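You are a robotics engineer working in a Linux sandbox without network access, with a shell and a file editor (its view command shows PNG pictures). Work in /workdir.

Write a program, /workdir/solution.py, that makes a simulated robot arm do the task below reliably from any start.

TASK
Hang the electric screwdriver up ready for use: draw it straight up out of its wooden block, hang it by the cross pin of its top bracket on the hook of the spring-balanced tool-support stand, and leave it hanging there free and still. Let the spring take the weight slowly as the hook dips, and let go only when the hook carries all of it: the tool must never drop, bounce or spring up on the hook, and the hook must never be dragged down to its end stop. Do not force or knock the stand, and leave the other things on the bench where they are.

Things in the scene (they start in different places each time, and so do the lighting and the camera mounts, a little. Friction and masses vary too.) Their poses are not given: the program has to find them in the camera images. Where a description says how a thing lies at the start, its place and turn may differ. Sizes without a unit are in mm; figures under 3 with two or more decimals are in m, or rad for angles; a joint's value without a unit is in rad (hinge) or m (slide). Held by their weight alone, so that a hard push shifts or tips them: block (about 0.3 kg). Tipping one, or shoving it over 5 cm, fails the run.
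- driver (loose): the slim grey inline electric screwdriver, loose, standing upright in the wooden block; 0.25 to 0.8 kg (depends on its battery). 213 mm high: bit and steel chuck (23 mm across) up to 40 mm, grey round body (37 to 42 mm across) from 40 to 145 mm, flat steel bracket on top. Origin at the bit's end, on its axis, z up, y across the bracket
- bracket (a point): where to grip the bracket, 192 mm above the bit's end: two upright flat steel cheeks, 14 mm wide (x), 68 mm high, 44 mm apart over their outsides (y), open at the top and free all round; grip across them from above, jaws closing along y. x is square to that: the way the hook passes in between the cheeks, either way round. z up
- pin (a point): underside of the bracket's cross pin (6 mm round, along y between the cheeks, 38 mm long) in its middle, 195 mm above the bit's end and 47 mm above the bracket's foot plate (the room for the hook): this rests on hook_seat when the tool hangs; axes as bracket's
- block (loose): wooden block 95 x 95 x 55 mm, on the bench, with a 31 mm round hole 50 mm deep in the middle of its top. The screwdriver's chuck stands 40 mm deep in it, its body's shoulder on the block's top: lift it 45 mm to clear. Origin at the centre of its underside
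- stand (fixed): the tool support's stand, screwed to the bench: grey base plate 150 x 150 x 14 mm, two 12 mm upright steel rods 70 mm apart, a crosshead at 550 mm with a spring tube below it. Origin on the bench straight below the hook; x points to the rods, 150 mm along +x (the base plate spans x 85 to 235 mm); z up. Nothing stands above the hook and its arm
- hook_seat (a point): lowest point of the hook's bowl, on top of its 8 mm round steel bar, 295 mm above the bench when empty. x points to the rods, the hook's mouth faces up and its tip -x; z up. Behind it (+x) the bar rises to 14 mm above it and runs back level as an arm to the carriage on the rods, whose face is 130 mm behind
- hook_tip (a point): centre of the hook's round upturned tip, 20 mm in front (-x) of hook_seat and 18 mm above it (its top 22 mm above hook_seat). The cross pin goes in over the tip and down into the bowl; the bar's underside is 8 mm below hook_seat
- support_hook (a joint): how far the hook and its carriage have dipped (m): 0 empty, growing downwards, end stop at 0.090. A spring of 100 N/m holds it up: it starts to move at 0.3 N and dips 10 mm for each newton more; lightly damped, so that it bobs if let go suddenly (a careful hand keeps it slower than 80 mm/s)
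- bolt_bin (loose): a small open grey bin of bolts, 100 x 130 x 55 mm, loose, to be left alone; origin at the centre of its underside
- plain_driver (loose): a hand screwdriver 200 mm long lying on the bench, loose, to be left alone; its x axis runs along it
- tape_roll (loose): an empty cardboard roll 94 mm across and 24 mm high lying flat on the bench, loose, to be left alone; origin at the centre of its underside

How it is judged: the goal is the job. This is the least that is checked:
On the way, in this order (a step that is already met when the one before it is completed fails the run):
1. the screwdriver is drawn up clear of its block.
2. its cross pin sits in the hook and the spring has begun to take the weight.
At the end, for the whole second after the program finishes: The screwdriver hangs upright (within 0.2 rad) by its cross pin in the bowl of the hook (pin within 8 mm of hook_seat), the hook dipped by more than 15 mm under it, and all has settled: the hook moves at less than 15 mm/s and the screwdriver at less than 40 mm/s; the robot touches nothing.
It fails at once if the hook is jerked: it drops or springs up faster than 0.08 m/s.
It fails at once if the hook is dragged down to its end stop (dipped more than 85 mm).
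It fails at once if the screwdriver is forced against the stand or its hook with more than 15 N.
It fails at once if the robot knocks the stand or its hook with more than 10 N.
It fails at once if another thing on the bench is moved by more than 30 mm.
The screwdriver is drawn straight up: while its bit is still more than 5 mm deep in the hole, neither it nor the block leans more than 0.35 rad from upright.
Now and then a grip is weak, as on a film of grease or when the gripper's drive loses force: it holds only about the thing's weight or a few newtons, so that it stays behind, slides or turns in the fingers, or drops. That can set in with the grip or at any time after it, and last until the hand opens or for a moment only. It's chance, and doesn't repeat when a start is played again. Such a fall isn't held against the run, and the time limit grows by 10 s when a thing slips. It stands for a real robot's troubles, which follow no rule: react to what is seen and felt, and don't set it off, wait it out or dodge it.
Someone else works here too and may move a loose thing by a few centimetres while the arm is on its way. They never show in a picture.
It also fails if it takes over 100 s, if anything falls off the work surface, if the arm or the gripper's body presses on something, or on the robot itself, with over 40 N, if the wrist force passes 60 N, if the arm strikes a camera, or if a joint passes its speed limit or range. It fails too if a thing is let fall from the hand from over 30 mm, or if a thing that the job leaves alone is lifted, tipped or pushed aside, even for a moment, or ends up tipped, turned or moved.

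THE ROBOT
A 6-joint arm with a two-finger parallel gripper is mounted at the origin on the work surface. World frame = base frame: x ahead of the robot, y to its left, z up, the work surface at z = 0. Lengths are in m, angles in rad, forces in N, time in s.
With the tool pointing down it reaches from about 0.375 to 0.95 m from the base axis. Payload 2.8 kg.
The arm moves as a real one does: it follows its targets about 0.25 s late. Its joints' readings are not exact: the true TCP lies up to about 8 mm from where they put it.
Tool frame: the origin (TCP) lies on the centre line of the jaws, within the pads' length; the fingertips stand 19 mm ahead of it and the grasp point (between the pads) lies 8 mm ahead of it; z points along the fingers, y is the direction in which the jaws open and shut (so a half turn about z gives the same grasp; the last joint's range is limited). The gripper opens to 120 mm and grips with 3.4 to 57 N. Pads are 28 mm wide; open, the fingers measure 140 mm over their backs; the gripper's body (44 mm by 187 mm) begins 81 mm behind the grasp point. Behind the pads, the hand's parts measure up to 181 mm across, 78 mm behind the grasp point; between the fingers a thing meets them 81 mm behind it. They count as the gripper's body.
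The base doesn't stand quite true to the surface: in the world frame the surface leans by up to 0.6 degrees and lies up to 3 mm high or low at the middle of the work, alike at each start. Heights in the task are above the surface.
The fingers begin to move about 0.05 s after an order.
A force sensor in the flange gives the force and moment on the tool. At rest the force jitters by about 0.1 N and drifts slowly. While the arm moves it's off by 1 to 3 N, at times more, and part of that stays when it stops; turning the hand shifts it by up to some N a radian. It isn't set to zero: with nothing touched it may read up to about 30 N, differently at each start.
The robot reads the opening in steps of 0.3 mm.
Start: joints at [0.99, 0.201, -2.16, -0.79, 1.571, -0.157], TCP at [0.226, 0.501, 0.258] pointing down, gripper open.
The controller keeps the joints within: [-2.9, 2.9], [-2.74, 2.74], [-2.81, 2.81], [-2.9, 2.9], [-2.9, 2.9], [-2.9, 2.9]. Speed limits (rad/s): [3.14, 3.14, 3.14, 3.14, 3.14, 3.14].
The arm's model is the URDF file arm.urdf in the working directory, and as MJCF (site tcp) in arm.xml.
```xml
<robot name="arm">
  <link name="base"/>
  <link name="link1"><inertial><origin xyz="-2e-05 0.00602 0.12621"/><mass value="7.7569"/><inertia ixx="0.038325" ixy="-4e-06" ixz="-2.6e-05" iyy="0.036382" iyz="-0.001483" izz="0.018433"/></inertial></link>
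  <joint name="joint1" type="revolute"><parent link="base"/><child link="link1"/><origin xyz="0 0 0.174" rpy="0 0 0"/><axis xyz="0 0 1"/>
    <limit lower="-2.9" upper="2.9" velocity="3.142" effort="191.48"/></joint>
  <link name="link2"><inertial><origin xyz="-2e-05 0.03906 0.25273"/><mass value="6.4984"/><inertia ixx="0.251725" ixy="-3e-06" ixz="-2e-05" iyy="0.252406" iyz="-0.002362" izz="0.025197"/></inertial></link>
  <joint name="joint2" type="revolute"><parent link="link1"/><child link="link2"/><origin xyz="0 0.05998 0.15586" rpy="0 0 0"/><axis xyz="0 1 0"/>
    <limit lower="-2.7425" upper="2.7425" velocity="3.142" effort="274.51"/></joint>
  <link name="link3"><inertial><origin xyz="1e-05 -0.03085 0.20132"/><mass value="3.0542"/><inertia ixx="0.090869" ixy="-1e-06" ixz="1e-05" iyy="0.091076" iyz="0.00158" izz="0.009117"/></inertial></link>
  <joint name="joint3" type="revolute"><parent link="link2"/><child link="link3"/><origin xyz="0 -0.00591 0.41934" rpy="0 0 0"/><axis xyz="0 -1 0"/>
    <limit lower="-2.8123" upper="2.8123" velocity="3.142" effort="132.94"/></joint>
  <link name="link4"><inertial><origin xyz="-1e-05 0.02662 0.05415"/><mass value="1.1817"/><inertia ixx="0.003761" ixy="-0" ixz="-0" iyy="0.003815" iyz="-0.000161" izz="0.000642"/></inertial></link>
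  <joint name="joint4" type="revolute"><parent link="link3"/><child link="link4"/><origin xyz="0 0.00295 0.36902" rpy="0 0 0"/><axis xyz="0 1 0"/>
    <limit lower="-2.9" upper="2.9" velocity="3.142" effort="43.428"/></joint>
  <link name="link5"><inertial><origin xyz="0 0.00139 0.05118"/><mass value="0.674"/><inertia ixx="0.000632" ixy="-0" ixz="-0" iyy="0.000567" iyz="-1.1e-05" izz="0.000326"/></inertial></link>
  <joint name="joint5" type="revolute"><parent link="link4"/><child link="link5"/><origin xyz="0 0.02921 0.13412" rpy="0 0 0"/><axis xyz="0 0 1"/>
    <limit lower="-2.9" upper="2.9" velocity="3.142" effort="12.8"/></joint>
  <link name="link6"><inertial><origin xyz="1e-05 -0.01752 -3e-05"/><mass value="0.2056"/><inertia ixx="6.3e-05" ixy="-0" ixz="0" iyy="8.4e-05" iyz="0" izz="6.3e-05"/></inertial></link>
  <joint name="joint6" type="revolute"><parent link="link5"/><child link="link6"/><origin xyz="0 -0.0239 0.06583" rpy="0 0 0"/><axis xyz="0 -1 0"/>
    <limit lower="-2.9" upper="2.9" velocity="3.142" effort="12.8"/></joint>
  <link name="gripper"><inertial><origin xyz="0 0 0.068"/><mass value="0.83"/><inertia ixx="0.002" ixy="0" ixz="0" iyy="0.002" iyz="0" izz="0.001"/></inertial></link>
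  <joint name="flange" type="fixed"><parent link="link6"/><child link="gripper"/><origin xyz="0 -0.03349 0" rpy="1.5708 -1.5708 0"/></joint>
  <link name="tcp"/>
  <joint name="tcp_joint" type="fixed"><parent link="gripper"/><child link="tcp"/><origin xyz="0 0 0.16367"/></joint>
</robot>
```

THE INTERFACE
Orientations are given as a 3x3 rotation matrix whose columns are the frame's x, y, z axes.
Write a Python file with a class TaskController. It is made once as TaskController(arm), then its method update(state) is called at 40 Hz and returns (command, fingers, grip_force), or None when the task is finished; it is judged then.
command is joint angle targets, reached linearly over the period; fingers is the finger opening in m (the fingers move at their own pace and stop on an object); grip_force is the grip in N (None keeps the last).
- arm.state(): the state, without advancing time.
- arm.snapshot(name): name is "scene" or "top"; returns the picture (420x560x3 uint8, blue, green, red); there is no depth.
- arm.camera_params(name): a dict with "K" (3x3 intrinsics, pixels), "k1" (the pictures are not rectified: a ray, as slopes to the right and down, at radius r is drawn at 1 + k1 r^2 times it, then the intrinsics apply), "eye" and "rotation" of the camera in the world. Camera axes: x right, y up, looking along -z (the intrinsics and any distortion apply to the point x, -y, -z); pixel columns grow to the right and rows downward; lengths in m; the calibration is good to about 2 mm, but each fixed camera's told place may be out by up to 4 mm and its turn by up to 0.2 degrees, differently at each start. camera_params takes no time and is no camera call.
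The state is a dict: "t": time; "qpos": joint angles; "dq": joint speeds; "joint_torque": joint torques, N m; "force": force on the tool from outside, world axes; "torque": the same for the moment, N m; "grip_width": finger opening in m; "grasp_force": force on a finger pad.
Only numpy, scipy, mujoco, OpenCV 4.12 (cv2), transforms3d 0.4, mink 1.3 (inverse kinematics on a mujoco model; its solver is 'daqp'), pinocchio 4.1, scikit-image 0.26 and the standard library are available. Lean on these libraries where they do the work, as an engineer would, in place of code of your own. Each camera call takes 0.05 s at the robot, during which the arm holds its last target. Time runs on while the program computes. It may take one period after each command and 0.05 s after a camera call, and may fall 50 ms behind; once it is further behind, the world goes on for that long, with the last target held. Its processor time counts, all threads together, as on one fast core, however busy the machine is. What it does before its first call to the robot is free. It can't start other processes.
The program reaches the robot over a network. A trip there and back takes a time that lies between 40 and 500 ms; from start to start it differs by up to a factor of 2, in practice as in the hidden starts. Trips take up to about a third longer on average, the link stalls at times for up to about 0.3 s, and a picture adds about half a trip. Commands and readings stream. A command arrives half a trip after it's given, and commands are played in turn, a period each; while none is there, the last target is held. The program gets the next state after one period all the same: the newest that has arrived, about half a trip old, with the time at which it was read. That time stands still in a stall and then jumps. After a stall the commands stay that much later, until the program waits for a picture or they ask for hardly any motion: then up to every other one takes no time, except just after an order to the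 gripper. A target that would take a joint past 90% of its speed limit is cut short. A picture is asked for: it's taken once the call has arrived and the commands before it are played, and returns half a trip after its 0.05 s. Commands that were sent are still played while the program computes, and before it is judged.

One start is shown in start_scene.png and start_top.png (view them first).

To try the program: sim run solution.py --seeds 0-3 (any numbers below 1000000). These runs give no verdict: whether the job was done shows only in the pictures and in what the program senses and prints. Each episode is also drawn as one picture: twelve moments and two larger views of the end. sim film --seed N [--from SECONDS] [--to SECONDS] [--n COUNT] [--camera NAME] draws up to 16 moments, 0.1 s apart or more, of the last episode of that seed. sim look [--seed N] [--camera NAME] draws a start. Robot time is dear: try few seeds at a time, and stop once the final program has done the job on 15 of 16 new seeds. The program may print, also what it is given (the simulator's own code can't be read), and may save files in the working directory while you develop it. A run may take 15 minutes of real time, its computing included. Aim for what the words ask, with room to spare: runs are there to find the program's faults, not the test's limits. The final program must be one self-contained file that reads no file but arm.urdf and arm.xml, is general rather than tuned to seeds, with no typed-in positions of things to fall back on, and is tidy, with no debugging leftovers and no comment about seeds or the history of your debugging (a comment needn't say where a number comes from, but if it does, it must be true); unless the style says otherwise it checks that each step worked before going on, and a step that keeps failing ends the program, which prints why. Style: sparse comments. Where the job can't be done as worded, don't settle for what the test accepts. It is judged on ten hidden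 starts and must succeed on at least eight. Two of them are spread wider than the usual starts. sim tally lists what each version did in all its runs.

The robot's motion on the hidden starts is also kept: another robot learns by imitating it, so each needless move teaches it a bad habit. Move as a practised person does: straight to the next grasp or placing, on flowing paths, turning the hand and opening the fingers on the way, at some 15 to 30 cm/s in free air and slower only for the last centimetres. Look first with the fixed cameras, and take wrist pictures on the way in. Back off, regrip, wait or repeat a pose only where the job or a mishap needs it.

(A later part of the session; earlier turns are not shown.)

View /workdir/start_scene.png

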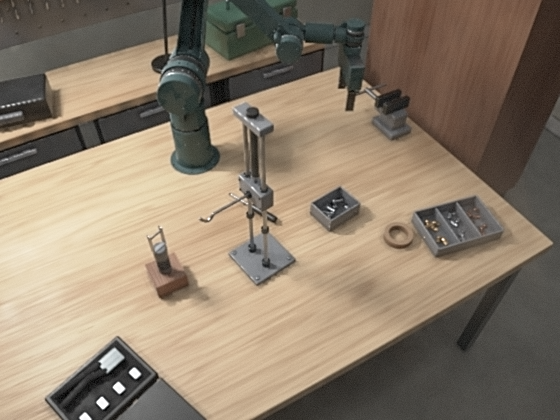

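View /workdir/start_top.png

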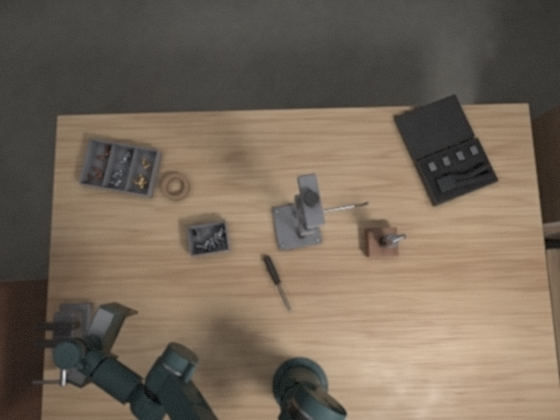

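```bash
cd /workdir; wc solution.py; cat -n solution.py | sed -n 1,480p
```

```bash
cd /workdir; cat -n solution.py | sed -n '481,$p'; cat dev/t7.py dev/t13.py
```

```text
  986  5414 44709 solution.py
     1	"""Draws the electric screwdriver out of its block and hangs it on the spring-balanced hook.
     2	
     3	Things and the hand are located by fitting drawn models to the two cameras' pictures, so that
     4	camera and joint errors cancel. The wrist force tells when the hook carries the whole weight.
     5	"""
     6	from collections import deque
     7	from functools import cached_property
     8	
     9	import cv2
    10	import mink
    11	import mujoco
    12	import numpy as np
    13	from scipy.interpolate import BSpline
    14	from scipy.ndimage import uniform_filter1d
    15	from scipy.optimize import least_squares
    16	from scipy.spatial.transform import Rotation
    17	
    18	cv2.setNumThreads(1)
    19	
    20	DT = 0.025
    21	UP = np.array([0.0, 0.0, 1.0])
    22	FLIP = np.diag([1.0, -1.0, -1.0])
    23	
    24	# Calibration of the cell, measured from pictures.
    25	BLUR = {"top": 1.18, "scene": 0.66}  # pixels
    26	BENCH_LEAN = Rotation.from_rotvec([-0.0012, 0.0055, 0]).as_matrix()
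    27	BENCH_MIDDLE = np.array([0.55, 0, 0])
    28	DROOP = np.array([0, 0, 0, 0.01, 0, 0])  # true joint angles less their readings
    29	
    30	GRASP_AHEAD, WRIST_TO_GRASP = 0.008, 0.172  # grasp point ahead of the TCP and of the force sensor
    31	BRACKET_Z, PIN_Z, BRACKET_WIDTH = 0.192, 0.195, 0.044
    32	BIT_IN_BLOCK_Z = 0.015
    33	SEAT = np.array([-0.1505, 0, 0.295])  # where the pin comes to rest, from the foot of the drawn column
    34	SPRING, PRELOAD = 100.0, 0.3
    35	DEEPEST = 0.079  # the heaviest driver dips the hook by 0.076
    36	
    37	OPENING = 0.074
    38	SOFT_GRIP, GRIP, HARD_GRIP = 18.0, 35.0, 55.0
    39	PAD_STIFFNESS = 28e3  # pad force per metre of opening ordered
    40	LAG = 0.35  # for the arm to come to rest after its last target
    41	HOVER = 0.060  # above the grasp
    42	DRAW = 0.052  # straight up out of the block
    43	FRONT, OVER_TIP = 0.055, 0.031  # pin before and above the seat on its way in
    44	CLEARANCE = 0.04
    45	FAST, SLOW, LOWER = 0.28, 0.08, 0.03
    46	POSE_SCALE = np.array([1, 1, 1, 0.18, 0.18])  # a turn counts as path length too
    47	TRIES = 4
    48	
    49	SUB = 4  # drawn samples per pixel, each way
    50	SIDES = 12
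    51	GREY, RED = 0, 1
    52	PIN_STEPS = (0.001, 0.001, 0.01)
    53	SEEN = 0.2  # least share of its edges that a thing must account for
    54	
    55	
    56	class Failure(Exception):
    57	    """A step did not work."""
    58	
    59	
    60	def turn(yaw, pitch=0.0):
    61	    """Rotation about z, then about the turned y axis."""
    62	    c, s, cp, sp = np.cos(yaw), np.sin(yaw), np.cos(pitch), np.sin(pitch)
    63	    return np.array([[c * cp, -s, c * sp], [s * cp, c, s * sp], [-sp, 0, cp]])
    64	
    65	
    66	def on_bench(x, y, yaw, height=0.0):
    67	    return BENCH_LEAN @ turn(yaw), BENCH_LEAN @ ([x, y, height] - BENCH_MIDDLE) + BENCH_MIDDLE
    68	
    69	
    70	# ---------------------------------------------------------------- shapes (mm)
    71	
    72	def prism(low, high, shades):
    73	    sides = [np.array([low[i - 1], low[i], high[i], high[i - 1]]) for i in range(len(low))]
    74	    return [low, high] + sides, list(shades), (low + high).mean(0) / 2
    75	
    76	
    77	def box(x, y, z):
    78	    ring = np.array([[x[0], y[0]], [x[1], y[0]], [x[1], y[1]], [x[0], y[1]]], float)
    79	    return prism(np.c_[ring, [z[0]] * 4], np.c_[ring, [z[1]] * 4], range(6))
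    80	
    81	
    82	def rod(a, b, radius, end_radius=None):
    83	    """A round bar; a thin one has one shade all over."""
    84	    a, b = np.array(a, float), np.array(b, float)
    85	    u, v = np.linalg.svd((b - a)[None])[2][1:]
    86	    n = SIDES if radius > 10 else 6
    87	    t = np.arange(n)[:, None] * 2 * np.pi / n
    88	    ring = 2 / (1 + np.cos(np.pi / n)) * (np.cos(t) * u + np.sin(t) * v)
    89	    shades = [0, 1] + [2 + i // 2 for i in range(n)] if radius > 10 else [0] * (n + 2)
    90	    return prism(a + radius * ring, b + (end_radius or radius) * ring, shades)
    91	
    92	
    93	def post(x, y, heights, radii):
    94	    return [rod((x, y, a), (x, y, b), r) for a, b, r in zip(heights, heights[1:], radii)]
    95	
    96	
    97	class Shape:
    98	    """Convex parts whose faces are numbered by shade."""
    99	
   100	    def __init__(self, parts):
   101	        corners, centres, shades = [], [], []
   102	        for faces, numbers, centre in parts:
   103	            first = max(shades, default=-1) + 1
   104	            corners += [face[np.minimum(np.arange(SIDES), len(face) - 1)] for face in faces]
   105	            centres += [centre] * len(faces)
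   106	            shades += [first + n for n in numbers]
   107	        self.corners, self.centres = np.array(corners) / 1000, np.array(centres) / 1000
   108	        self.shades, self.count = np.array(shades), max(shades) + 1
   109	        a, b, c = self.corners[:, :3].transpose(1, 0, 2)
   110	        normals = np.cross(b - a, c - b)
   111	        self.normals = normals * np.sign((normals * (a - self.centres)).sum(1, keepdims=True))
   112	
   113	
   114	def stand_shape():
   115	    """About the foot of the column; the hook points along -x."""
   116	    parts = [box((-65, 85), (-75, 75), (0, 14)), box((-18.6, 18.6), (-53.6, 53.6), (528, 547.6)),
   117	             box((-18.4, 18.4), (-50.3, 50.3), (277.4, 333.2)), rod((-20, 0, 304.5), (-28, 0, 304.5), 8)]
   118	    parts += post(0, 0, (361, 445, 528), (8.6, 8.6)) + post(0, 0, (547.6, 560.4), (15,))
   119	    for y in (-35, 35):
   120	        parts += post(0, y, (14, 32, 100, 172, 184, 277), (10, 6, 6, 10, 6))
   121	        parts += post(0, y, (333, 339, 435, 528), (9, 6, 6))
   122	    hook = [(x, 0, 304.5) for x in (-28, -62, -96, -133)]
   123	    hook += [(-142, 0, 293), (-150, 0, 291), (-159.5, 0, 295), (-169, 0, 310)]
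   124	    return Shape(parts + [rod(a, b, 4) for a, b in zip(hook, hook[1:])])
   125	
   126	
   127	def hand_shape(opening):
   128	    """In the tool frame."""
   129	    half = opening * 500
   130	    parts = [box((-21.1, 21.1), y, (-159, -78.4)) for y in ((-92.7, -88), (-88, 88), (88, 92.7))]
   131	    parts += post(0, 0, (-159, -191.7, -227, -259.4), (29.1, 29.1, 27.7))
   132	    for s in (-1, 1):
   133	        parts += [box((-13, 13), (s * half, s * (half + 10.2)), (-64, 19)),
   134	                  box((-18.3, 18.3), (s * half, s * (half + 29.2)), (-78.4, -64))]
   135	    return Shape(parts)
   136	
   137	
   138	NOSE_PARTS = post(0, 0, (0, 20, 41), (2.2, 10.5))
   139	BODY_PARTS = post(0, 0, (41, 61, 103, 145), (18.3, 18, 19.3))
   140	BRACKET_PARTS = [box((-7, 7), (-19, 19), (145, 148)), rod((0, -19, 198), (0, 19, 198), 3)] + [
   141	    box((-7, 7), y, z) for y in ((-22, -19), (19, 22)) for z in ((145, 183), (183, 213))]
   142	BODY = Shape(BODY_PARTS)
   143	DRIVER_IN_BLOCK = Shape(BODY_PARTS + BRACKET_PARTS)
   144	DRIVER = Shape(NOSE_PARTS + BODY_PARTS + BRACKET_PARTS)
   145	STAND = stand_shape()
   146	BLOCK = Shape([box((-47.5, 47.5), (-47.5, 47.5), (0, 55))])
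   147	WRIST = Shape([rod((-25, 0, -219.3), (-61, 0, -219.3), 27.6), rod((-66, 0, -219.3), (-153.6, 0, -219.3), 30.6)])
   148	
   149	
   150	# ---------------------------------------------------------------- pictures
   151	
   152	class View:
   153	    """One picture, its camera and the arm at that time. A thing is a tuple (shape, rotation, position)."""
   154	
   155	    def __init__(self, name, picture, params, arm_things=()):
   156	        self.name, self.picture, self.arm_things = name, picture.astype(np.float32), arm_things
   157	        self.K, self.k1 = np.asarray(params["K"]), params["k1"]
   158	        self.eye, self.R = np.array(params["eye"]), np.asarray(params["rotation"])
   159	
   160	    def arm(self, offset):
   161	        return [(shape, R, p + offset) for shape, R, p in self.arm_things]
   162	
   163	    def project(self, points):
   164	        c = (points.reshape(-1, 3) - self.eye) @ self.R
   165	        x, y = -c[:, 0] / c[:, 2], c[:, 1] / c[:, 2]
   166	        scale = 1 + self.k1 * (x * x + y * y)
   167	        uv = np.stack([x * scale * self.K[0, 0] + self.K[0, 2], y * scale * self.K[1, 1] + self.K[1, 2]], 1)
   168	        return uv.reshape(*points.shape[:-1], 2)
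   169	
   170	    def sample(self, image, points):
   171	        return cv2.remap(image, self.project(points).astype(np.float32), None, cv2.INTER_LINEAR)
   172	
   173	    @cached_property
   174	    def colours(self):
   175	        """How grey (stand, tool) and how red (block) each pixel is against the bench, 0 to 1."""
   176	        log = np.log(cv2.GaussianBlur(self.picture, (0, 0), 0.8) + 4)
   177	        warm, red = log[..., 2] - log[..., 0], log[..., 2] - log[..., 1]
   178	        warm0, red0 = (np.median(self.sample(m, floor_grid(0.05)[None])) for m in (warm, red))
   179	        return (np.clip((0.8 - warm / warm0) / 0.5, 0, 1),
   180	                np.clip((red - red0 - 0.25 * (warm - warm0)) / 0.06, 0, 1))
   181	
   182	    def edges(self, hidden_by):
   183	        """The picture's fine detail, pixel by pixel, blank where the given things are."""
   184	        edges = np.tanh((self.picture - cv2.blur(self.picture, (5, 5))) / 15)
   185	        if hidden_by:
   186	            hidden = self.paint(hidden_by, 0, self.picture.shape[1::-1])[SUB // 2::SUB, SUB // 2::SUB]
   187	            edges[cv2.dilate(hidden, np.ones((3, 3))) > 0] = 0
   188	        return edges.reshape(-1, 3)
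   189	
   190	    def paint(self, things, origin, size):
   191	        """Shade numbers (0 is background) in a window, SUB times enlarged."""
   192	        canvas = np.zeros((size[1] * SUB, size[0] * SUB), np.uint8)
   193	        if not things:
   194	            return canvas
   195	        polygons, shades, order, first = [], [], [], 1
   196	        for shape, R, p in things:
   197	            front = (((self.eye - p) @ R - shape.corners[:, 0]) * shape.normals).sum(1) > 0
   198	            polygons.append(shape.corners[front] @ R.T + p)
   199	            shades.append(shape.shades[front] + first)
   200	            # The cameras look down, so higher and nearer parts hide the others.
   201	            centres = shape.centres[front] @ R.T + p - self.eye
   202	            order.append(centres[:, 2] - 0.3 * np.hypot(centres[:, 0], centres[:, 1]))
   203	            first += shape.count
   204	        polygons = (self.project(np.vstack(polygons)) - origin + 0.5) * SUB - 0.5
   205	        inside = ((polygons.max(1) > 0) & (polygons.min(1) < np.multiply(size, SUB))).all(1)
   206	        polygons, shades = np.rint(polygons * 16).astype(np.int32), np.concatenate(shades).tolist()
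   207	        order = np.argsort(np.concatenate(order), kind="stable")
   208	        for i in order[inside[order]]:
   209	            cv2.fillConvexPoly(canvas, polygons[i], shades[i], cv2.LINE_8, 4)
   210	        return canvas
   211	
   212	
   213	def floor_grid(step):
   214	    """Points on the bench within the arm's reach."""
   215	    x, y = np.meshgrid(np.arange(0.15, 0.95, step), np.arange(-0.65, 0.65, step))
   216	    points = np.c_[x.ravel(), y.ravel(), np.zeros(x.size)]
   217	    reach = np.linalg.norm(points, axis=1)
   218	    return points[(reach > 0.3) & (reach < 0.95)]
   219	
   220	
   221	class Match:
   222	    """Compares the edges round some targets in a picture with drawn shapes, whose shades it fits."""
   223	
   224	    def __init__(self, view, targets, others=()):
   225	        self.view, self.others = view, list(others)
   226	        uv = np.vstack([view.project(s.corners.reshape(-1, 3) @ R.T + p) for s, R, p in targets])
   227	        limit = np.array(view.picture.shape[1::-1])
   228	        self.origin = np.clip(uv.min(0).astype(int) - 7, 0, limit - 16)
   229	        end = np.clip(uv.max(0).astype(int) + 8, self.origin + 16, limit)
   230	        self.size = w, h = tuple((end - self.origin).tolist())
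   231	        self.image = view.picture[self.origin[1]:end[1], self.origin[0]:end[0]]
   232	        self.cell = np.arange(h * SUB)[:, None] // SUB * w + np.arange(w * SUB) // SUB
   233	        covered = np.max([self.cover([t]) for t in targets], 0)
   234	        self.near = np.flatnonzero(cv2.dilate(covered, np.ones((7, 7))))
   235	        covered |= self.cover(self.others)
   236	        free = 1 - cv2.dilate(covered, np.ones((3, 3)))[..., None].astype(np.float32)
   237	        stack = np.dstack([self.image * free, free])
   238	        mean = cv2.GaussianBlur(stack, (0, 0), 2.0) + 0.02 * cv2.blur(stack, (31, 31)) + 1e-6
   239	        self.background = mean[..., :3] / mean[..., 3:]
   240	
   241	    def cover(self, things):
   242	        canvas = np.minimum(self.view.paint(things, self.origin, self.size), 1) * np.uint8(255)
   243	        return (cv2.resize(canvas, self.size, interpolation=cv2.INTER_AREA) > 0).astype(np.uint8)
   244	
   245	    def edges(self, image, strength=0.85):
   246	        fine = image - strength * cv2.blur(image, (5, 5)).reshape(image.shape)
   247	        return fine.reshape(self.size[0] * self.size[1], -1)[self.near]
   248	
   249	    def soften(self, image):
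   250	        return cv2.GaussianBlur(image, (5, 5), BLUR[self.view.name]).reshape(*image.shape[:2], -1)
   251	
   252	    def shares(self, things):
   253	        """The visible shade numbers, and how much of each pixel each one fills."""
   254	        canvas = self.view.paint(things, self.origin, self.size)
   255	        on = canvas > 0
   256	        counts = np.bincount(canvas[on], minlength=2)
   257	        counts[1] += 1
   258	        used, index = np.flatnonzero(counts), np.cumsum(counts > 0) - 1
   259	        w, h = self.size
   260	        share = np.bincount(self.cell[on] * len(used) + index[canvas[on]], minlength=w * h * len(used))
   261	        return used, self.soften(share.reshape(h, w, -1).astype(np.float32) / SUB**2)
   262	
   263	    def scan(self, things, offsets, edges):
   264	        """How much of the picture's edges the things account for when moved by each offset."""
   265	        A = self.edges(self.shares(things)[1], 1.0)
   266	        keep = np.abs(A).max(1) > 0.03
   267	        A, (row, column) = A[keep], np.divmod(self.near[keep], self.size[0])
   268	        basis = np.linalg.solve(np.linalg.cholesky(A.T @ A + 0.2 * np.eye(A.shape[1])), A.T).astype(np.float32)
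   269	        shape, R, p = things[0]
   270	        centre = p + R @ shape.centres.mean(0)
   271	        shifts = np.rint(self.view.project(centre + offsets) - self.view.project(centre)).astype(int)
   272	        width = self.view.picture.shape[1]
   273	        shifts, inverse = np.unique(shifts @ [1, width], return_inverse=True)
   274	        pixels = (row + self.origin[1]) * width + column + self.origin[0]
   275	        patches = edges.take(pixels[:, None] + shifts, axis=0, mode="clip")
   276	        energy = (basis @ patches.reshape(len(pixels), 3 * len(shifts))) ** 2
   277	        return energy.sum(0).reshape(-1, 3).sum(1)[inverse]
   278	
   279	    def cost(self, things):
   280	        """Robust mismatch after fitting the shades; keeps the residual and its weights."""
   281	        used, share = self.shares(list(things) + self.others)
   282	        A = self.edges(share)
   283	        b = self.edges(self.image - self.background * (1 - share.sum(2, keepdims=True)))
   284	        usual, ridge = 0.6 * self.background.mean((0, 1)), 0.003
   285	        self.weight = np.ones((len(b), 1), np.float32)
   286	        for _ in range(2):
   287	            Aw = A * self.weight
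   288	            colours = np.linalg.solve(Aw.T @ A + ridge * np.eye(len(used)), Aw.T @ b + ridge * usual)
   289	            self.residual = b - A @ np.clip(colours, 0, 300).astype(np.float32)
   290	            excess = (self.residual**2).mean(1, keepdims=True) / 8.0**2
   291	            self.weight = 1 / (1 + excess)
   292	        self.palette = np.zeros((256, 1, 4), np.uint8)
   293	        self.palette[1:, 0] = *usual, 255
   294	        self.palette[used, 0, :3] = np.clip(colours, 0, 255)
   295	        return np.log1p(excess).sum()
   296	
   297	    def draw(self, things):
   298	        canvas = self.view.paint(list(things) + self.others, self.origin, self.size)
   299	        rgba = cv2.LUT(cv2.merge([canvas] * 4), self.palette)
   300	        rgba = self.soften(cv2.resize(rgba, self.size, interpolation=cv2.INTER_AREA).astype(np.float32))
   301	        return rgba[..., :3] + self.background * (1 - rgba[..., 3:] / 255)
   302	
   303	
   304	def nothing(view):
   305	    return []
   306	
   307	
   308	def scan(views, place, guesses, offsets, hidden_by=nothing):
   309	    """The index of the guess and the offset for which the things place(guess, view) fit best."""
   310	    score = 0
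   311	    for v in views:
   312	        match, edges = Match(v, [t for g in guesses[::2] for t in place(g, v)]), v.edges(hidden_by(v))
   313	        score = score + np.array([match.scan(place(g, v), offsets, edges) for g in guesses])
   314	    i, j = np.unravel_index(score.argmax(), score.shape)
   315	    return guesses[i], offsets[j]
   316	
   317	
   318	def fit(views, place, guess, steps, others=nothing):
   319	    """Gauss-Newton fit of x so that the things place(x, view) match the pictures.
   320	
   321	    steps are the changes of x that move the things by about a third of a pixel.
   322	    """
   323	    x = np.array(guess, float)
   324	    prior = np.eye(len(x)) / 10.0**2
   325	    for i in range(9):
   326	        if i % 3 == 0:
   327	            matches, slopes = [Match(v, place(x, v), others(v)) for v in views], {}
   328	        H, g = prior.copy(), prior @ ((guess - x) / steps)
   329	        for m in matches:
   330	            m.cost(place(x, m.view))
   331	            if m not in slopes:
   332	                slopes[m] = np.array([m.edges(m.draw(place(x + d, m.view)) - m.draw(place(x - d, m.view))) / 2
   333	                                      for d in np.diag(steps)])
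   334	            weighted = (slopes[m] * m.weight).reshape(len(x), -1) / 30.0**2
   335	            H += weighted @ slopes[m].reshape(len(x), -1).T
   336	            g += weighted @ m.residual.ravel()
   337	        move = np.clip(1.4 * np.linalg.solve(H, g), -3, 3)
   338	        x += move * steps
   339	        if np.abs(move).max() < 0.08:
   340	            break
   341	    return x
   342	
   343	
   344	def explained(views, things, others=nothing):
   345	    """The share of the edges round the things that they account for."""
   346	    matches = [Match(v, things, others(v)) for v in views]
   347	    return 1 - sum(m.cost(things) for m in matches) / sum(m.cost([]) for m in matches)
   348	
   349	
   350	# ---------------------------------------------------------------- finding things
   351	
   352	def ring(radius, z, n=8):
   353	    t = np.arange(n) * 2 * np.pi / n
   354	    return np.c_[radius * np.cos(t), radius * np.sin(t), np.full(n, z)] / 1000
   355	
   356	
   357	def outline(x, y, z, n=4):
   358	    xs, ys = np.linspace(*x, n), np.linspace(*y, n)
   359	    return np.array([(a, b, z) for a in xs for b in ys if a in x or b in y]) / 1000
   360	
   361	
   362	def colour_score(views, places, pattern):
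   363	    """For each place, the sum over (colour, points, weight) of the mean colour at the points."""
   364	    return sum(weight * v.sample(v.colours[colour], places[:, None] + points).mean(1)
   365	               for v in views for colour, points, weight in pattern) / len(views)
   366	
   367	
   368	def lattice(x, y, z=0.0, step=0.0015):
   369	    """Offsets of up to x, y and z either way."""
   370	    axes = [np.arange(-round(r / step), round(r / step) + 1) * step for r in (x, y, z)]
   371	    return np.stack(np.meshgrid(*axes), -1).reshape(-1, 3)
   372	
   373	
   374	def find_stand(views):
   375	    """The stand as a thing, and for each camera the shift that makes the cameras agree on it."""
   376	    places = floor_grid(0.014)
   377	    column = [(GREY, ring(55, 14), 2), (GREY, ring(125, 14), -1),
   378	              (GREY, ring(12, 548, 4), 1), (GREY, ring(12, 320, 4), 1)]
   379	    places = places[np.argsort(-colour_score(views, places, column))[:20]]
   380	    places = (places[:, None] + ring(5, 0, 4)).reshape(-1, 3)
   381	    pattern = [(outline((-57, 77), (-67, 67), 14), 1), (outline((-73, 93), (-83, 83), 7), -1),
   382	               (outline((-11, 11), (-46, 46), 547, 3), 1), (outline((-28, 28), (-63, 63), 540), -0.7),
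   383	               (np.linspace((-0.13, 0, 0.305), (-0.04, 0, 0.305), 8), 0.5)]
   384	    yaws = np.arange(48) * np.pi / 24
   385	    scores = np.array([colour_score(views, places, [(GREY, p @ turn(a).T, w) for p, w in pattern]) for a in yaws])
   386	
   387	    def place(x, view=None):
   388	        return [(STAND, *on_bench(*x))]
   389	
   390	    def locate(view, guesses):
   391	        (x, y, yaw), offset = scan([view], place, guesses, lattice(0.018, 0.018))
   392	        return fit([view], place, (x + offset[0], y + offset[1], yaw), (0.001, 0.001, 0.015))
   393	
   394	    # The square plate looks alike every quarter turn; the edges decide.
   395	    i, j = np.unravel_index(scores.argmax(), scores.shape)
   396	    top, scene = views
   397	    from_top = locate(top, [(*places[j, :2], yaws[i] + k * np.pi / 2 + a) for k in range(4) for a in (-0.06, 0, 0.06)])
   398	    seen = np.array([from_top, locate(scene, [from_top])])
   399	    if np.ptp(seen[:, 2]) > 0.08:
   400	        raise Failure("the cameras do not agree on the stand")
   401	    mean = seen.mean(0)
   402	    return place(mean)[0], {v.name: np.r_[(mean - x)[:2], 0] for v, x in zip(views, seen)}
   403	
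   404	
   405	def standing(x):
   406	    return (DRIVER_IN_BLOCK, *on_bench(*x[:3], x[3] + BIT_IN_BLOCK_Z))
   407	
   408	
   409	def loaded_block(x, view=None):
   410	    return [(BLOCK, *on_bench(*x)), (BODY, *on_bench(*x[:2], 0, x[3] + BIT_IN_BLOCK_Z))]
   411	
   412	
   413	def find_block(views, others):
   414	    """(x, y, yaw, height) of the block; the height takes up what the cameras disagree by."""
   415	    places = floor_grid(0.008)
   416	    pattern = [(RED, ring(38, 55), 2), (RED, ring(85, 55), -1), (GREY, np.linspace(0.07 * UP, 0.15 * UP, 4), 0.7)]
   417	    x, y, _ = places[colour_score(views, places, pattern).argmax()]
   418	    guesses = [(x, y, k * np.pi / 20, 0) for k in range(10)]
   419	    guess, (dx, dy, dz) = scan(views, loaded_block, guesses, lattice(0.021, 0.021, 0.006), others)
   420	    return fit(views, loaded_block, np.add(guess, (dx, dy, 0, dz)), (0.001, 0.001, 0.03, 0.001), others)
   421	
   422	
   423	def find_moved_block(views, block, others):
   424	    """The block within some centimetres of where it was."""
   425	    def place(x, view):
   426	        return loaded_block((*x, block[3]))
   427	
   428	    guesses = [block[:3] + (0, 0, k * np.pi / 16) for k in range(-4, 4)]
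   429	    guess, offset = scan(views, place, guesses, lattice(0.07, 0.07, step=0.0035), others)
   430	    return np.r_[fit(views, place, guess + offset, (0.001, 0.001, 0.03), others), block[3]]
   431	
   432	
   433	def find_driver(views, block, others):
   434	    """(x, y, yaw, height) of the driver standing in the block."""
   435	    def place(x, view):
   436	        return [standing((*x, block[3]))]
   437	
   438	    guess, offset = scan(views, place, [(*block[:2], k * np.pi / 16) for k in range(16)], lattice(0.006, 0.006))
   439	    return np.r_[fit(views, place, np.add(guess, offset), (0.001, 0.001, 0.06),
   440	                     lambda view: [(BLOCK, *on_bench(*block)), *others(view)]), block[3]]
   441	
   442	
   443	def driver_by_pin(R, origin, x):
   444	    """The driver with its pin x[0] along R's x and x[1] above the origin, swung about the pin by x[2]."""
   445	    swung = R @ turn(0, x[2])
   446	    return [(DRIVER, swung, origin + R @ [x[0], 0, x[1]] - PIN_Z * swung[:, 2])]
   447	
   448	
   449	def find_pin(view, place, guesses, R, others):
   450	    """The x of driver_by_pin, near one of the guesses."""
   451	    guess, offset = scan([view], place, guesses, lattice(0.009, 0, 0.021) @ R.T)
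   452	    along, _, up = offset @ R
   453	    return fit([view], place, np.add(guess, (along, up, 0)), PIN_STEPS, others)
   454	
   455	
   456	# ---------------------------------------------------------------- paths
   457	# A pose is (x, y, z, yaw, pitch): the grasp point, and the hand's turn from pointing straight down.
   458	
   459	def stand_balls(stand):
   460	    """Rows (x, y, z, radius) of balls that fill the stand."""
   461	    _, R, p = stand
   462	    balls = [(0, y, z, 10) for y in (-35, 35) for z in range(40, 530, 45)]
   463	    balls += [(0, y, z, 28) for y in (-35, 0, 35) for z in (295, 318, 538)]
   464	    balls += [(x, 0, 305, 5) for x in range(-30, -140, -20)] + [(-150, 0, 291, 4), (-170, 0, 313, 4)]
   465	    balls = np.array(balls) / 1000
   466	    return np.c_[balls[:, :3] @ R.T + p, balls[:, 3]]
   467	
   468	
   469	def driver_balls(foot):
   470	    return np.array([(*(foot + z * UP), 0.025) for z in (0.12, 0.155, 0.19)])
   471	
   472	
   473	def gaps(poses, balls, carrying):
   474	    """For each pose, the least distance from the balls to the hand, the wrist and what it carries."""
   475	    def to_box(local, half, centre_z):
   476	        d = np.abs(local - [0, 0, centre_z]) - half
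   477	        return np.linalg.norm(np.maximum(d, 0), axis=2) + np.minimum(d.max(2), 0)
   478	
   479	    def to_segment(a, b, radius):
   480	        along, d = (b - a)[:, None], balls[:, :3] - a[:, None]
```

```text
   481	        t = np.clip((d * along).sum(2) / (along**2).sum(2), 0, 1)
   482	        return np.linalg.norm(d - t[..., None] * along, axis=2) - radius
   483	
   484	    p, R = poses[:, :3], Rotation.from_euler("ZY", poses[:, 3:]).as_matrix()
   485	    local = (balls[:, :3] - p[:, None]) @ R
   486	    wrist = p + 0.228 * R[:, :, 2]
   487	    joint1 = np.arctan2(wrist[:, 1], wrist[:, 0]) - np.arcsin(0.086 / np.hypot(*wrist.T[:2]).clip(0.1))
   488	    out = np.c_[np.cos(joint1), np.sin(joint1), 0 * joint1]
   489	    joint4 = wrist - 0.2 * out
   490	    distances = [to_box(local, (0.022, 0.094, 0.045), 0.123), to_box(local, (0.014, 0.05, 0.045), 0.034),
   491	                 to_box(local, (0.03, 0.03, 0.05), 0.218), to_segment(wrist, joint4, 0.035),
   492	                 to_segment(joint4, joint4 + 0.1 * np.cross(out, UP), 0.055)]
   493	    if carrying:
   494	        distances.append(to_segment(p - 0.06 * UP, p - 0.18 * UP, 0.023))
   495	    return (np.min(distances, 0) - balls[:, 3]).min(1)
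   496	
   497	
   498	def spline_weights(points, samples):
   499	    knots = np.r_[0, 0, 0, np.linspace(0, 1, points - 2), 1, 1, 1]
   500	    return BSpline.design_matrix(np.linspace(0, 1, samples), knots, 3).toarray()
   501	
   502	
   503	def curve(*points):
   504	    return spline_weights(len(points), 150) @ np.array(points)
   505	
   506	
   507	def moved(pose, by):
   508	    return pose + np.r_[by, 0, 0]
   509	
   510	
   511	def route(leave, arrive, balls, carrying):
   512	    """A short, smooth path between two lists of control poses that keeps clear of the balls."""
   513	    a, b = leave[-1], arrive[0]
   514	    weights = spline_weights(len(leave) + 3 + len(arrive), 36)
   515	    straight = np.linspace(a, b, 5)[1:-1]
   516	    # Things are passed on the robot's side.
   517	    inner = straight.copy()
   518	    bearing = np.linspace(np.arctan2(a[1], a[0]), np.arctan2(b[1], b[0]), 5)[1:-1]
   519	    inner[:, :2] = 0.37 * np.c_[np.cos(bearing), np.sin(bearing)]
   520	    inner[:, 2] = max(a[2], b[2])
   521	    guesses = [(g + (0, 0, z, 0, 0))[:, :4].ravel() for g in (straight, inner) for z in (0, 0.15)]
   522	
   523	    def controls(x):
   524	        return np.vstack([*leave, np.c_[x.reshape(3, 4), straight[:, 4]], *arrive])
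   525	
   526	    def residuals(x):
   527	        poses, points = weights @ controls(x), controls(x) * POSE_SCALE
   528	        tight = np.maximum(CLEARANCE - gaps(poses, balls, carrying), 0)
   529	        cramped = np.maximum(0.37 - np.hypot(*poses.T[:2]), 0)
   530	        low = np.maximum(min(a[2], b[2]) - poses[:, 2], 0)
   531	        wound = np.maximum(np.abs(last_joint(poses)) - 2.5, 0)
   532	        return np.r_[np.diff(points, axis=0).ravel(), 0.7 * np.diff(points, 2, axis=0).ravel(),
   533	                     8 * tight, 4 * cramped, 6 * low, wound]
   534	
   535	    best, widest = None, 0.004
   536	    for guess in sorted(guesses, key=lambda x: (residuals(x) ** 2).sum()):
   537	        x = least_squares(residuals, guess, x_scale=np.tile(0.05 / POSE_SCALE[:4], 3), ftol=0.01, max_nfev=14).x
   538	        path = curve(*controls(x))
   539	        gap = gaps(path, balls, carrying)
   540	        if gap.min() > widest:
   541	            best, widest = path, gap.min()
   542	        if widest > min(0.025, gap[0] - 0.002, gap[-1] - 0.002) > 0:
   543	            break
   544	    if best is None:
   545	        raise Failure("no path keeps clear of the stand")
   546	    return best
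   547	
   548	
   549	def timed(path, speed, acceleration=0.55):
   550	    """Poses a period apart along the path, from rest to rest, within the given speeds."""
   551	    steps = np.diff(path * POSE_SCALE, axis=0)
   552	    ds = np.linalg.norm(steps, axis=1) + 1e-9
   553	    bend = np.linalg.norm(np.diff(steps / ds[:, None], axis=0), axis=1) / (ds[1:] + ds[:-1]) * 2
   554	    limit = np.minimum(speed, np.r_[0, np.sqrt(acceleration / (bend + 1e-6)).clip(0.03), 0])
   555	    s = np.r_[0, np.cumsum(ds)]
   556	    v = np.sqrt((limit**2 + 2 * acceleration * np.abs(s[:, None] - s)).min(1))
   557	    t = np.r_[0, np.cumsum(2 * ds / (v[1:] + v[:-1]))]
   558	    s_at = uniform_filter1d(np.interp(np.arange(-3 * DT, t[-1] + 5 * DT, DT), t, s), 9, mode="nearest")
   559	    return np.array([np.interp(s_at, s, column) for column in path.T]).T
   560	
   561	
   562	def last_joint(poses):
   563	    """Roughly the last joint's angle."""
   564	    return np.arctan2(poses[..., 1], poses[..., 0]) - 0.18 - poses[..., 3]
   565	
   566	
   567	def half_turns(place, yaw, pitch):
   568	    """The poses at the place, half a turn apart, that the last joint allows."""
   569	    poses = np.array([(*place, yaw + k * np.pi, pitch) for k in range(-2, 3)])
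   570	    return poses[np.abs(last_joint(poses)) < 2.5]
   571	
   572	
   573	def heading(R):
   574	    return np.arctan2(R[1, 0], R[0, 0])
   575	
   576	
   577	class Kinematics:
   578	    """Between joint readings and the hand's pose."""
   579	
   580	    def __init__(self, readings):
   581	        model = mujoco.MjModel.from_xml_path("arm.xml")
   582	        self.target, self.sensed = mink.Configuration(model, readings + DROOP), mink.Configuration(model)
   583	        self.task = mink.FrameTask("tcp", "site", position_cost=1.0, orientation_cost=0.3)
   584	        self.limits = [mink.ConfigurationLimit(model, min_distance_from_limits=0.05)]
   585	
   586	    def forward(self, readings):
   587	        """The tool frame's rotation and the grasp point."""
   588	        self.sensed.update(readings + DROOP)
   589	        tcp = self.sensed.data.site("tcp")
   590	        R = tcp.xmat.reshape(3, 3).copy()
   591	        return R, tcp.xpos + GRASP_AHEAD * R[:, 2]
   592	
   593	    def things(self, state):
   594	        """The hand and the wrist link, for drawing."""
   595	        R, grasp = self.forward(state["qpos"])
   596	        tcp = grasp - GRASP_AHEAD * R[:, 2]
   597	        link = self.sensed.data.body("link5").xmat[2::3]
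   598	        link_R = np.c_[link, np.cross(R[:, 2], link), R[:, 2]]
   599	        return [(hand_shape(state["grip_width"]), R, tcp), (WRIST, link_R, tcp)]
   600	
   601	    def inverse(self, pose):
   602	        R = turn(*pose[3:]) @ FLIP
   603	        tcp = pose[:3] - GRASP_AHEAD * R[:, 2]
   604	        self.task.set_target(mink.SE3.from_rotation_and_translation(mink.SO3.from_matrix(R), tcp))
   605	        for _ in range(2):
   606	            velocity = mink.solve_ik(self.target, [self.task], DT, "daqp", damping=1e-6, limits=self.limits)
   607	            self.target.integrate_inplace(velocity, DT)
   608	        return self.target.q - DROOP
   609	
   610	
   611	# ---------------------------------------------------------------- the job
   612	
   613	class Lost(Failure):
   614	    """The driver is not, or no longer, held."""
   615	
   616	
   617	class Weak(Lost):
   618	    """The pads press with much less than the force ordered."""
   619	
   620	
   621	class Blocked(Failure):
   622	    """A move met something, or the pin did not meet the hook."""
   623	
   624	
   625	class TaskController:
   626	    def __init__(self, arm):
   627	        self.arm, self.state = arm, arm.state()
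   628	        self.kinematics = Kinematics(self.state["qpos"])
   629	        self.history, self.orders = deque([self.state], 100), deque([], 100)
   630	        self.offset = np.zeros(3)  # where the cameras see the hand, less where the joints put it
   631	        self.camera_shift = dict.fromkeys(BLUR, 0.0)
   632	        R, grasp = self.kinematics.forward(self.state["qpos"])
   633	        self.pose = np.r_[grasp, heading(R), 0.0]
   634	        self.opening, self.grip = OPENING, GRIP
   635	        self.steps = self.job()
   636	
   637	    def update(self, state):
   638	        self.state, self.fresh = state, state["t"] > self.history[-1]["t"]
   639	        if self.fresh:
   640	            self.history.append(state)
   641	        try:
   642	            next(self.steps)
   643	        except StopIteration:
   644	            return None
   645	        except Failure as failure:
   646	            print(f"Stopping: {failure}.")
   647	            return None
   648	        self.orders.append(self.opening)
   649	        return self.kinematics.inverse(moved(self.pose, -self.offset)), self.opening, self.grip
   650	
   651	    def job(self):
   652	        self.survey()
   653	        for attempt in range(1, TRIES + 1):
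   654	            try:
   655	                yield from self.pick()
   656	                yield from self.carry()
   657	                yield from self.hook_on()
   658	                break
   659	            except Lost as lost:
   660	                if attempt == TRIES:
   661	                    raise
   662	                print(f"Trying again: {lost}.")
   663	                yield from self.find_again()
   664	        yield from self.let_go()
   665	        yield from self.check_hanging()
   666	
   667	    # ---- seeing
   668	
   669	    def look(self, names=("top", "scene")):
   670	        views = []
   671	        for name in names:
   672	            picture = self.arm.snapshot(name)
   673	            self.state = self.arm.state()
   674	            views.append(View(name, picture, self.arm.camera_params(name), self.kinematics.things(self.state)))
   675	            views[-1].eye += self.camera_shift[name]
   676	        return views
   677	
   678	    def hand(self, view):
   679	        return view.arm(self.offset)
   680	
   681	    def hand_and_stand(self, view):
   682	        return [self.stand, *self.hand(view)]
   683	
   684	    def survey(self):
   685	        start = self.state["t"]
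   686	        views = self.look()
   687	        self.round_trip = (self.state["t"] - start) / 3
   688	        self.stand, self.camera_shift = find_stand(views)
   689	        for v in views:
   690	            v.eye += self.camera_shift[v.name]
   691	        self.balls = stand_balls(self.stand)
   692	        self.seat = self.stand[2] + self.stand[1] @ SEAT
   693	        self.block = find_block(views, self.hand_and_stand)
   694	        self.driver = find_driver(views, self.block, self.hand_and_stand)
   695	        if not self.in_block(views):
   696	            raise Failure("the screwdriver cannot be seen in its block")
   697	
   698	    def in_block(self, views):
   699	        def around(view):
   700	            return [(BLOCK, *on_bench(*self.block)), *self.hand_and_stand(view)]
   701	
   702	        body = standing(self.driver)[2] + np.linspace(0.06 * UP, 0.14 * UP, 8)
   703	        grey = views[1].sample(views[1].colours[GREY], body[None]).mean()
   704	        return grey > 0.1 and explained(views, [standing(self.driver)], around) > SEEN
   705	
   706	    def find_hand(self, views, reach):
   707	        def place(offset, view):
   708	            return view.arm(offset)
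   709	
   710	        guess, shift = scan(views, place, [self.offset], lattice(reach, reach, reach))
   711	        offset = fit(views, place, guess + shift, np.full(3, 0.001), lambda view: [self.stand])
   712	        self.pose, self.offset = moved(self.pose, offset - self.offset), offset
   713	
   714	    def follow_block(self, views):
   715	        """Whether the block has been moved; if so, takes up its new place."""
   716	        def place(x, view=None):
   717	            return [(BLOCK, *on_bench(*x[0])), standing(x[1])]
   718	
   719	        old = self.block, self.driver
   720	        if scan(views, place, [old], lattice(0.06, 0.06, step=0.004), self.hand_and_stand)[1].any():
   721	            block = find_moved_block(views, self.block, self.hand_and_stand)
   722	            new = block, find_driver(views, block, self.hand_and_stand)
   723	            matches = [Match(v, place(old) + place(new), self.hand_and_stand(v)) for v in views]
   724	            self.block, self.driver = min(old, new, key=lambda x: sum(m.cost(place(x)) for m in matches))
   725	        return self.block is not old[0]
   726	
   727	    def held_driver(self, x, view):
   728	        _, R, tcp = self.hand(view)[0]
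   729	        return driver_by_pin(turn(heading(R)), tcp + GRASP_AHEAD * R[:, 2], x)
   730	
   731	    def hung_driver(self, x, view):
   732	        return driver_by_pin(self.stand[1], self.seat, x)
   733	
   734	    # ---- feeling
   735	
   736	    def sensed(self, key, samples):
   737	        return np.mean([s[key] for s in list(self.history)[-samples:]], 0)
   738	
   739	    def load(self, samples):
   740	        return self.unloaded - self.sensed("force", samples)[2]
   741	
   742	    def height(self):
   743	        return self.kinematics.forward(self.state["qpos"])[1][2] + self.offset[2]
   744	
   745	    def grip_is_weak(self):
   746	        return self.sensed("grasp_force", 6) < 0.7 * min(self.grip, GRIP)
   747	
   748	    def check_held(self):
   749	        if self.state["grip_width"] < BRACKET_WIDTH - 0.008:
   750	            raise Lost("the screwdriver slipped out of the fingers")
   751	
   752	    def keep_hold(self):
   753	        self.check_held()
   754	        if self.grip_is_weak():
   755	            self.grip = HARD_GRIP
   756	
   757	    def guard(self, limit):
   758	        rest = self.sensed("force", 6)
   759	
   760	        def check():
   761	            if np.linalg.norm(self.sensed("force", 3) - rest) > limit:
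   762	                raise Blocked("the hand met something")
   763	        return check
   764	
   765	    # ---- moving
   766	
   767	    def wait(self, seconds):
   768	        for _ in range(round(seconds / DT)):
   769	            yield
   770	
   771	    def follow(self, path, speed, check=lambda: None):
   772	        for self.pose in timed(path, speed):
   773	            yield
   774	            check()
   775	
   776	    def straight(self, goal, speed, check=lambda: None):
   777	        yield from self.follow(np.linspace(self.pose, goal, 60), speed, check)
   778	
   779	    # ---- taking the driver
   780	
   781	    def choose_poses(self):
   782	        """At the bracket and before the hook: with the least turning, and tilted only to clear the stand."""
   783	        def room(pose, moves, balls):
   784	            return gaps(np.array([moved(pose, m) for m in moves]), balls, False).min()
   785	
   786	        _, R, foot = standing(self.driver)
   787	        before = self.seat + self.stand[1] @ [-FRONT, 0, OVER_TIP + BRACKET_Z - PIN_Z]
   788	        on_hook = [self.seat - before + z * UP for z in (OVER_TIP, 0, -0.04, -DEEPEST)]
   789	        column, options = self.balls[self.balls[:, 3] >= 0.01], []
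   790	        for pitch in (0, 0.2, -0.2, 0.35, -0.35, 0.5, -0.5, 0.65, -0.65):
   791	            for grasp in half_turns(foot + BRACKET_Z * R[:, 2], self.driver[2], pitch):
   792	                lacking = max(0.015 - room(grasp, np.linspace(0, HOVER * UP, 7), self.balls), 0)
   793	                for front in half_turns(before, heading(self.stand[1]), pitch):
   794	                    turning = np.abs(np.diff(last_joint(np.array([self.pose, grasp, front])))).sum()
   795	                    turning += abs(grasp[3] - self.pose[3]) + abs(front[3] - grasp[3])
   796	                    cost = 5000 * (lacking + max(0.025 - room(front, on_hook, column), 0)) + 40 * abs(pitch) + turning
   797	                    options.append((cost, grasp, front))
   798	        _, self.grasp, self.front = min(options, key=lambda option: option[0])
   799	
   800	    def approach(self):
   801	        self.choose_poses()
   802	        above = moved(self.grasp, HOVER * UP)
   803	        if np.abs((above - self.pose) * POSE_SCALE).max() < 0.05:
   804	            yield from self.straight(above, 0.15)
   805	        else:
   806	            balls = np.vstack([self.balls, driver_balls(standing(self.driver)[2])])
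   807	            yield from self.follow(route([self.pose], [moved(above, 0.03 * UP), above], balls, False), FAST)
   808	
   809	    def pick(self):
   810	        yield from self.approach()
   811	        yield from self.wait(LAG)
   812	        views = self.look()
   813	        self.find_hand(views, 0.015)
   814	        if self.follow_block(views):
   815	            self.choose_poses()
   816	            if np.abs((moved(self.grasp, HOVER * UP) - self.pose)[3:]).max() > 0.15:
   817	                yield from self.approach()
   818	
   819	        grasp = self.grasp
   820	        path = curve(self.pose, *[moved(grasp, z * UP) for z in (HOVER, 0.045, 0.02, 0)])
   821	        try:
   822	            yield from self.follow(path, np.interp(path[:, 2] - grasp[2], (0.03, 0.05), (SLOW, 0.15)), self.guard(8))
   823	        except Blocked as blocked:
   824	            raise Lost(str(blocked)) from blocked
   825	        for self.opening in np.linspace(OPENING, BRACKET_WIDTH, 16):
   826	            yield
   827	        self.unloaded = self.sensed("force", 60)[2]
   828	        self.opening = 0.0
   829	        for _ in range(round(1.5 / DT)):
   830	            yield
   831	            if self.sensed("grasp_force", 6) > 0.75 * GRIP:
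   832	                break
   833	        if abs(self.state["grip_width"] - BRACKET_WIDTH) > 0.004:
   834	            raise Lost("the fingers did not close on the bracket")
   835	        if self.grip_is_weak():
   836	            raise Weak("the grip is weak")
   837	
   838	    def carry(self):
   839	        grasp, clear, front = self.pose, moved(self.pose, DRAW * UP), self.front
   840	
   841	        def check():
   842	            self.check_held()
   843	            if self.grip_is_weak() and np.abs((self.pose - grasp) * POSE_SCALE)[[0, 1, 3]].max() < 0.003:
   844	                raise Weak("the grip is weak")
   845	            self.keep_hold()
   846	
   847	        arrive = [moved(front, -0.025 * self.stand[1][:, 0]), front]
   848	        onward = route([clear, moved(clear, 0.03 * UP)], arrive, self.balls, True)
   849	        path = np.vstack([np.linspace(grasp, clear, 30)[:-1], onward])
   850	        # A gentle start keeps the joints' friction from throwing the chuck against the hole.
   851	        speed = np.interp(np.arange(len(path)), (0, 3, 9, 30, 45), (0.012, 0.025, SLOW, 0.15, FAST))
   852	        try:
   853	            yield from self.follow(path, speed, check)
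   854	        except Weak:
   855	            yield from self.put_back(grasp)
   856	            raise
   857	
   858	    def put_back(self, grasp):
   859	        """Stands the driver in the hole again; a softer grip gives way if it has slid down."""
   860	        def check():
   861	            self.check_held()
   862	            if not self.grip_is_weak():
   863	                self.grip = SOFT_GRIP
   864	
   865	        yield from self.straight(grasp, 0.05, check)
   866	        yield from self.wait(LAG)
   867	
   868	    def find_again(self):
   869	        self.opening, self.grip = OPENING, GRIP
   870	        yield from self.wait(LAG)
   871	        rise = self.grasp[2] + HOVER - self.pose[2]
   872	        if rise > 0.005:
   873	            yield from self.straight(moved(self.pose, rise * UP), 0.15)
   874	            yield from self.wait(LAG)
   875	        views = self.look()
   876	        self.follow_block(views)
   877	        self.driver = find_driver(views, self.block, self.hand_and_stand)
   878	        if not self.in_block(views):
   879	            raise Failure("the screwdriver is neither in the hand nor standing in its block")
   880	
   881	    # ---- hanging it up
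   882	
   883	    def seated_pose(self):
   884	        """The pose that has the pin on the empty hook's seat, however the driver now sits in the fingers."""
   885	        views = self.look()
   886	        self.check_held()
   887	        self.find_hand(views, 0.003)
   888	        swings = [(0, -0.012, a) for a in np.linspace(-0.24, 0.24, 9)]
   889	        ahead, above, swing = find_pin(views[1], self.held_driver, swings, turn(self.pose[3]), self.hand_and_stand)
   890	        level = -swing if abs(swing) > 0.05 else 0.0
   891	        return np.r_[self.seat - turn(self.pose[3], level) @ [ahead, 0, above], self.pose[3], self.pose[4] + level]
   892	
   893	    def hook_on(self):
   894	        for attempt in range(1, TRIES + 1):
   895	            yield from self.wait(LAG)
   896	            front, seated = self.pose, self.seated_pose()
   897	            try:
   898	                yield from self.thread(seated)
   899	                yield from self.lower(seated)
   900	                return
   901	            except Blocked as blocked:
   902	                self.opening = 0.0
   903	                over = moved(self.pose, max(seated[2] + OVER_TIP - self.pose[2], 0) * UP)
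   904	                yield from self.straight(over, LOWER, self.check_held)
   905	                yield from self.straight(np.r_[front[:2], over[2:]], SLOW, self.check_held)
   906	                if attempt == TRIES:
   907	                    raise
   908	                print(f"Trying again: {blocked}.")
   909	
   910	    def thread(self, seated):
   911	        """Takes the pin in over the hook's tip and down into the bowl."""
   912	        way = [(x, 0, OVER_TIP) for x in (-0.050, -0.040, -0.025, -0.012)]
   913	        way += [(0, 0, z) for z in (OVER_TIP - 0.002, 0.015, 0, -0.04)]
   914	        path = curve(self.pose, *[moved(seated, self.stand[1] @ point) for point in way])
   915	        check = self.guard(5)
   916	        for self.pose in timed(path, np.interp(path[:, 2] - seated[2], (0.008, 0.025), (LOWER, 0.06))):
   917	            yield
   918	            self.keep_hold()
   919	            check()
   920	            if self.pose[2] < seated[2]:
   921	                break
   922	        self.free_moment, self.weight = self.sensed("torque", 60), self.load(80)
   923	
   924	    def lower(self, seated):
   925	        """Goes down with the hook until the wrist feels none of the weight, easing the grip as it goes."""
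   926	        balance = deque([seated[2] - (self.weight - PRELOAD) / SPRING] * 6, 36)
   927	        self.opening = self.state["grip_width"] - 0.0002
   928	        for tick in range(round(10 / DT)):
   929	            z, load = self.height(), self.load(12)
   930	            if self.state["grip_width"] < BRACKET_WIDTH - 0.008:
   931	                break
   932	            if z < seated[2] - 0.002:
   933	                balance.append(z - self.load(1) / SPRING)
   934	            if z < seated[2] - 0.018 and self.weight - self.load(20) < 0.4:
   935	                raise Blocked("the pin did not meet the hook")
   936	            to_go = self.pose[2] - max(np.mean(balance), seated[2] - DEEPEST)
   937	            if tick * DT > self.round_trip + 0.45 and to_go < 0.012:
   938	                self.loosen(4 * max(load - 0.3, 0) - 1)
   939	            if len(balance) > 25 and abs(to_go) < 0.001 and abs(z - self.pose[2]) < 0.001 and abs(load) < 0.8:
   940	                if self.state["grasp_force"] < 2.5:
   941	                    return
   942	            self.give_way(self.weight - self.load(4))
   943	            self.pose = moved(self.pose, -DT * np.clip(to_go / 0.3, -0.005, LOWER) * self.stand[1][:, 2])
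   944	            yield
   945	        if abs(load) > 0.8:
   946	            raise Blocked("the hook did not take the weight")
   947	
   948	    def give_way(self, carried):
   949	        """Yields along the hook if the pin sits on a steep side of the bowl, which shows in the wrist's moment."""
   950	        R = self.stand[1]
   951	        lever = -WRIST_TO_GRASP * turn(*self.pose[3:])[:, 2] @ R
   952	        moment = (self.sensed("torque", 4) - self.free_moment) @ R
   953	        push = (moment[1] + lever[0] * carried) / lever[2]
   954	        excess = np.clip(abs(push) - 0.45 * abs(carried) - 0.3, 0, 2)
   955	        if self.fresh:
   956	            self.pose = moved(self.pose, DT * 0.001 * excess * np.sign(push) * R[:, 0])
   957	
   958	    def loosen(self, towards):
   959	        """Fades the pads' force, allowing for the orders that are still under way."""
   960	        under_way = self.opening - self.orders[-min(round((self.round_trip + 0.3) / DT), len(self.orders))]
   961	        force = self.state["grasp_force"] - PAD_STIFFNESS * under_way
   962	        if self.fresh:
   963	            self.opening += DT / 0.25 * max(force - towards, 0) / PAD_STIFFNESS
   964	
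   965	    def let_go(self):
   966	        """Opens very slowly at first, so that the pin settles without a jolt, and withdraws."""
   967	        for self.opening in self.opening + np.geomspace(1e-5, OPENING - self.opening, 64):
   968	            yield
   969	        yield from self.straight(moved(self.pose, 0.075 * turn(*self.pose[3:])[:, 2]), 0.15)
   970	        if self.state["grip_width"] < OPENING - 0.005:
   971	            raise Failure("the fingers did not open")
   972	
   973	    def check_hanging(self):
   974	        yield from self.wait(LAG)
   975	        view, = self.look(["scene"])
   976	        expected = (0, -(self.weight - PRELOAD) / SPRING, 0)
   977	        seen = [find_pin(view, self.hung_driver, [expected], self.stand[1], self.hand)]
   978	        if explained([view], self.hung_driver(seen[0], view), self.hand) < SEEN or abs(seen[0][0]) > 0.008:
   979	            raise Failure("the screwdriver is not seen hanging in the hook's bowl")
   980	        for _ in range(40):
   981	            yield
   982	            seen.append(fit(self.look(["scene"]), self.hung_driver, seen[-1], PIN_STEPS, self.hand))
   983	            if len(seen) >= 3 and (np.ptp(seen[-3:], axis=0)[1:] < (0.001, 0.015)).all():
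   984	                print(f"The screwdriver hangs still; the hook has dipped {-seen[-1][1] * 1000:.0f} mm.")
   985	                return
   986	        raise Failure("the screwdriver does not settle")
from rl import *
from multiprocessing import Pool
def work(k):
    rng=np.random.default_rng(k)
    while True:
        x=(rng.uniform(.44,.74),rng.uniform(-.18,.2),rng.uniform(.7,2.3)); d=np.array([rng.uniform(.3,.62),rng.uniform(.15,.45)*rng.choice([-1,1]),rng.uniform(-1,1),0])
        st=on_bench(*x); seat=st[1]+st[0]@SEAT
        if np.linalg.norm(seat[:2]-d[:2])>.1 and np.linalg.norm(st[1][:2]-d[:2])>.16 and np.hypot(*seat[:2])>.42 and np.hypot(*d[:2])>.4: break
    c=TaskController(A()); c.stand=(STAND,*st); c.balls=stand_balls(c.stand); c.seat=seat; c.driver=d; P=[]
    c.state=dict(c.state,grip_width=.044,grasp_force=35.); c.history.clear(); c.history.append(c.state)
    try:
        for _ in c.approach(): P.append(c.pose)
        g=c.grasp
        for _ in c.straight(g,.1): P.append(c.pose)
        n=len(P)
        for _ in c.carry(): P.append(c.pose)
    except Failure as e: return k,str(e),np.round(x,2),d.round(2),c.grasp.round(2)
    P=np.array(P); Q=np.array([c.kinematics.inverse(p) for p in P]); err=max(np.linalg.norm(c.kinematics.forward(q)[1]-p[:3]) for q,p in zip(Q,P))
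    f=c.front; low=moved(f,st[0]@[FRONT,0,-.11]); 
    g1,g2=gaps(P[:n],c.balls,False).min(),gaps(P[n:-25],c.balls,True).min()
    g3=gaps(np.array([low]),c.balls[:-8],False).min()
    bad=g1<.014 or g2<.014 or g3<.02 or np.abs(Q[:,5]).max()>2.75 or np.abs(np.diff(Q,axis=0)).max()*40>2.4 or err>.001 or Q[:,2].min()<-2.68
    return (k,'odd' if bad else 'ok',np.round(x,2),d[:3].round(2),g[3:].round(2),np.round([g1,g2,g3,err],3),np.abs(Q[:,5]).max().round(2),Q[:,2].min().round(2),(np.abs(np.diff(Q,axis=0)).max()*40).round(1),len(P)/40)
with Pool(4) as p: R=p.map(work,range(400))
for r in R:
    if r[1]!='ok': print(*r)
print(sum(r[1]=='ok' for r in R), 'tilted',sum(r[1]=='ok' and r[4][1]!=0 for r in R), max(r[-1] for r in R if r[1]=='ok'))
from rl import *
for f in sorted(glob.glob('/workdir/data/r_*.pkl')):
    c,log,pics,VV=rebuild(f[-9:-4]); c.pose=TaskController(A()).pose
    if len(c.driver)<4: c.driver=np.r_[c.driver,0]
    t=time.time(); c.choose_poses(); print(c.grasp[3:].round(2),c.front[3].round(2),round(time.time()-t,3),end=' | ')
```

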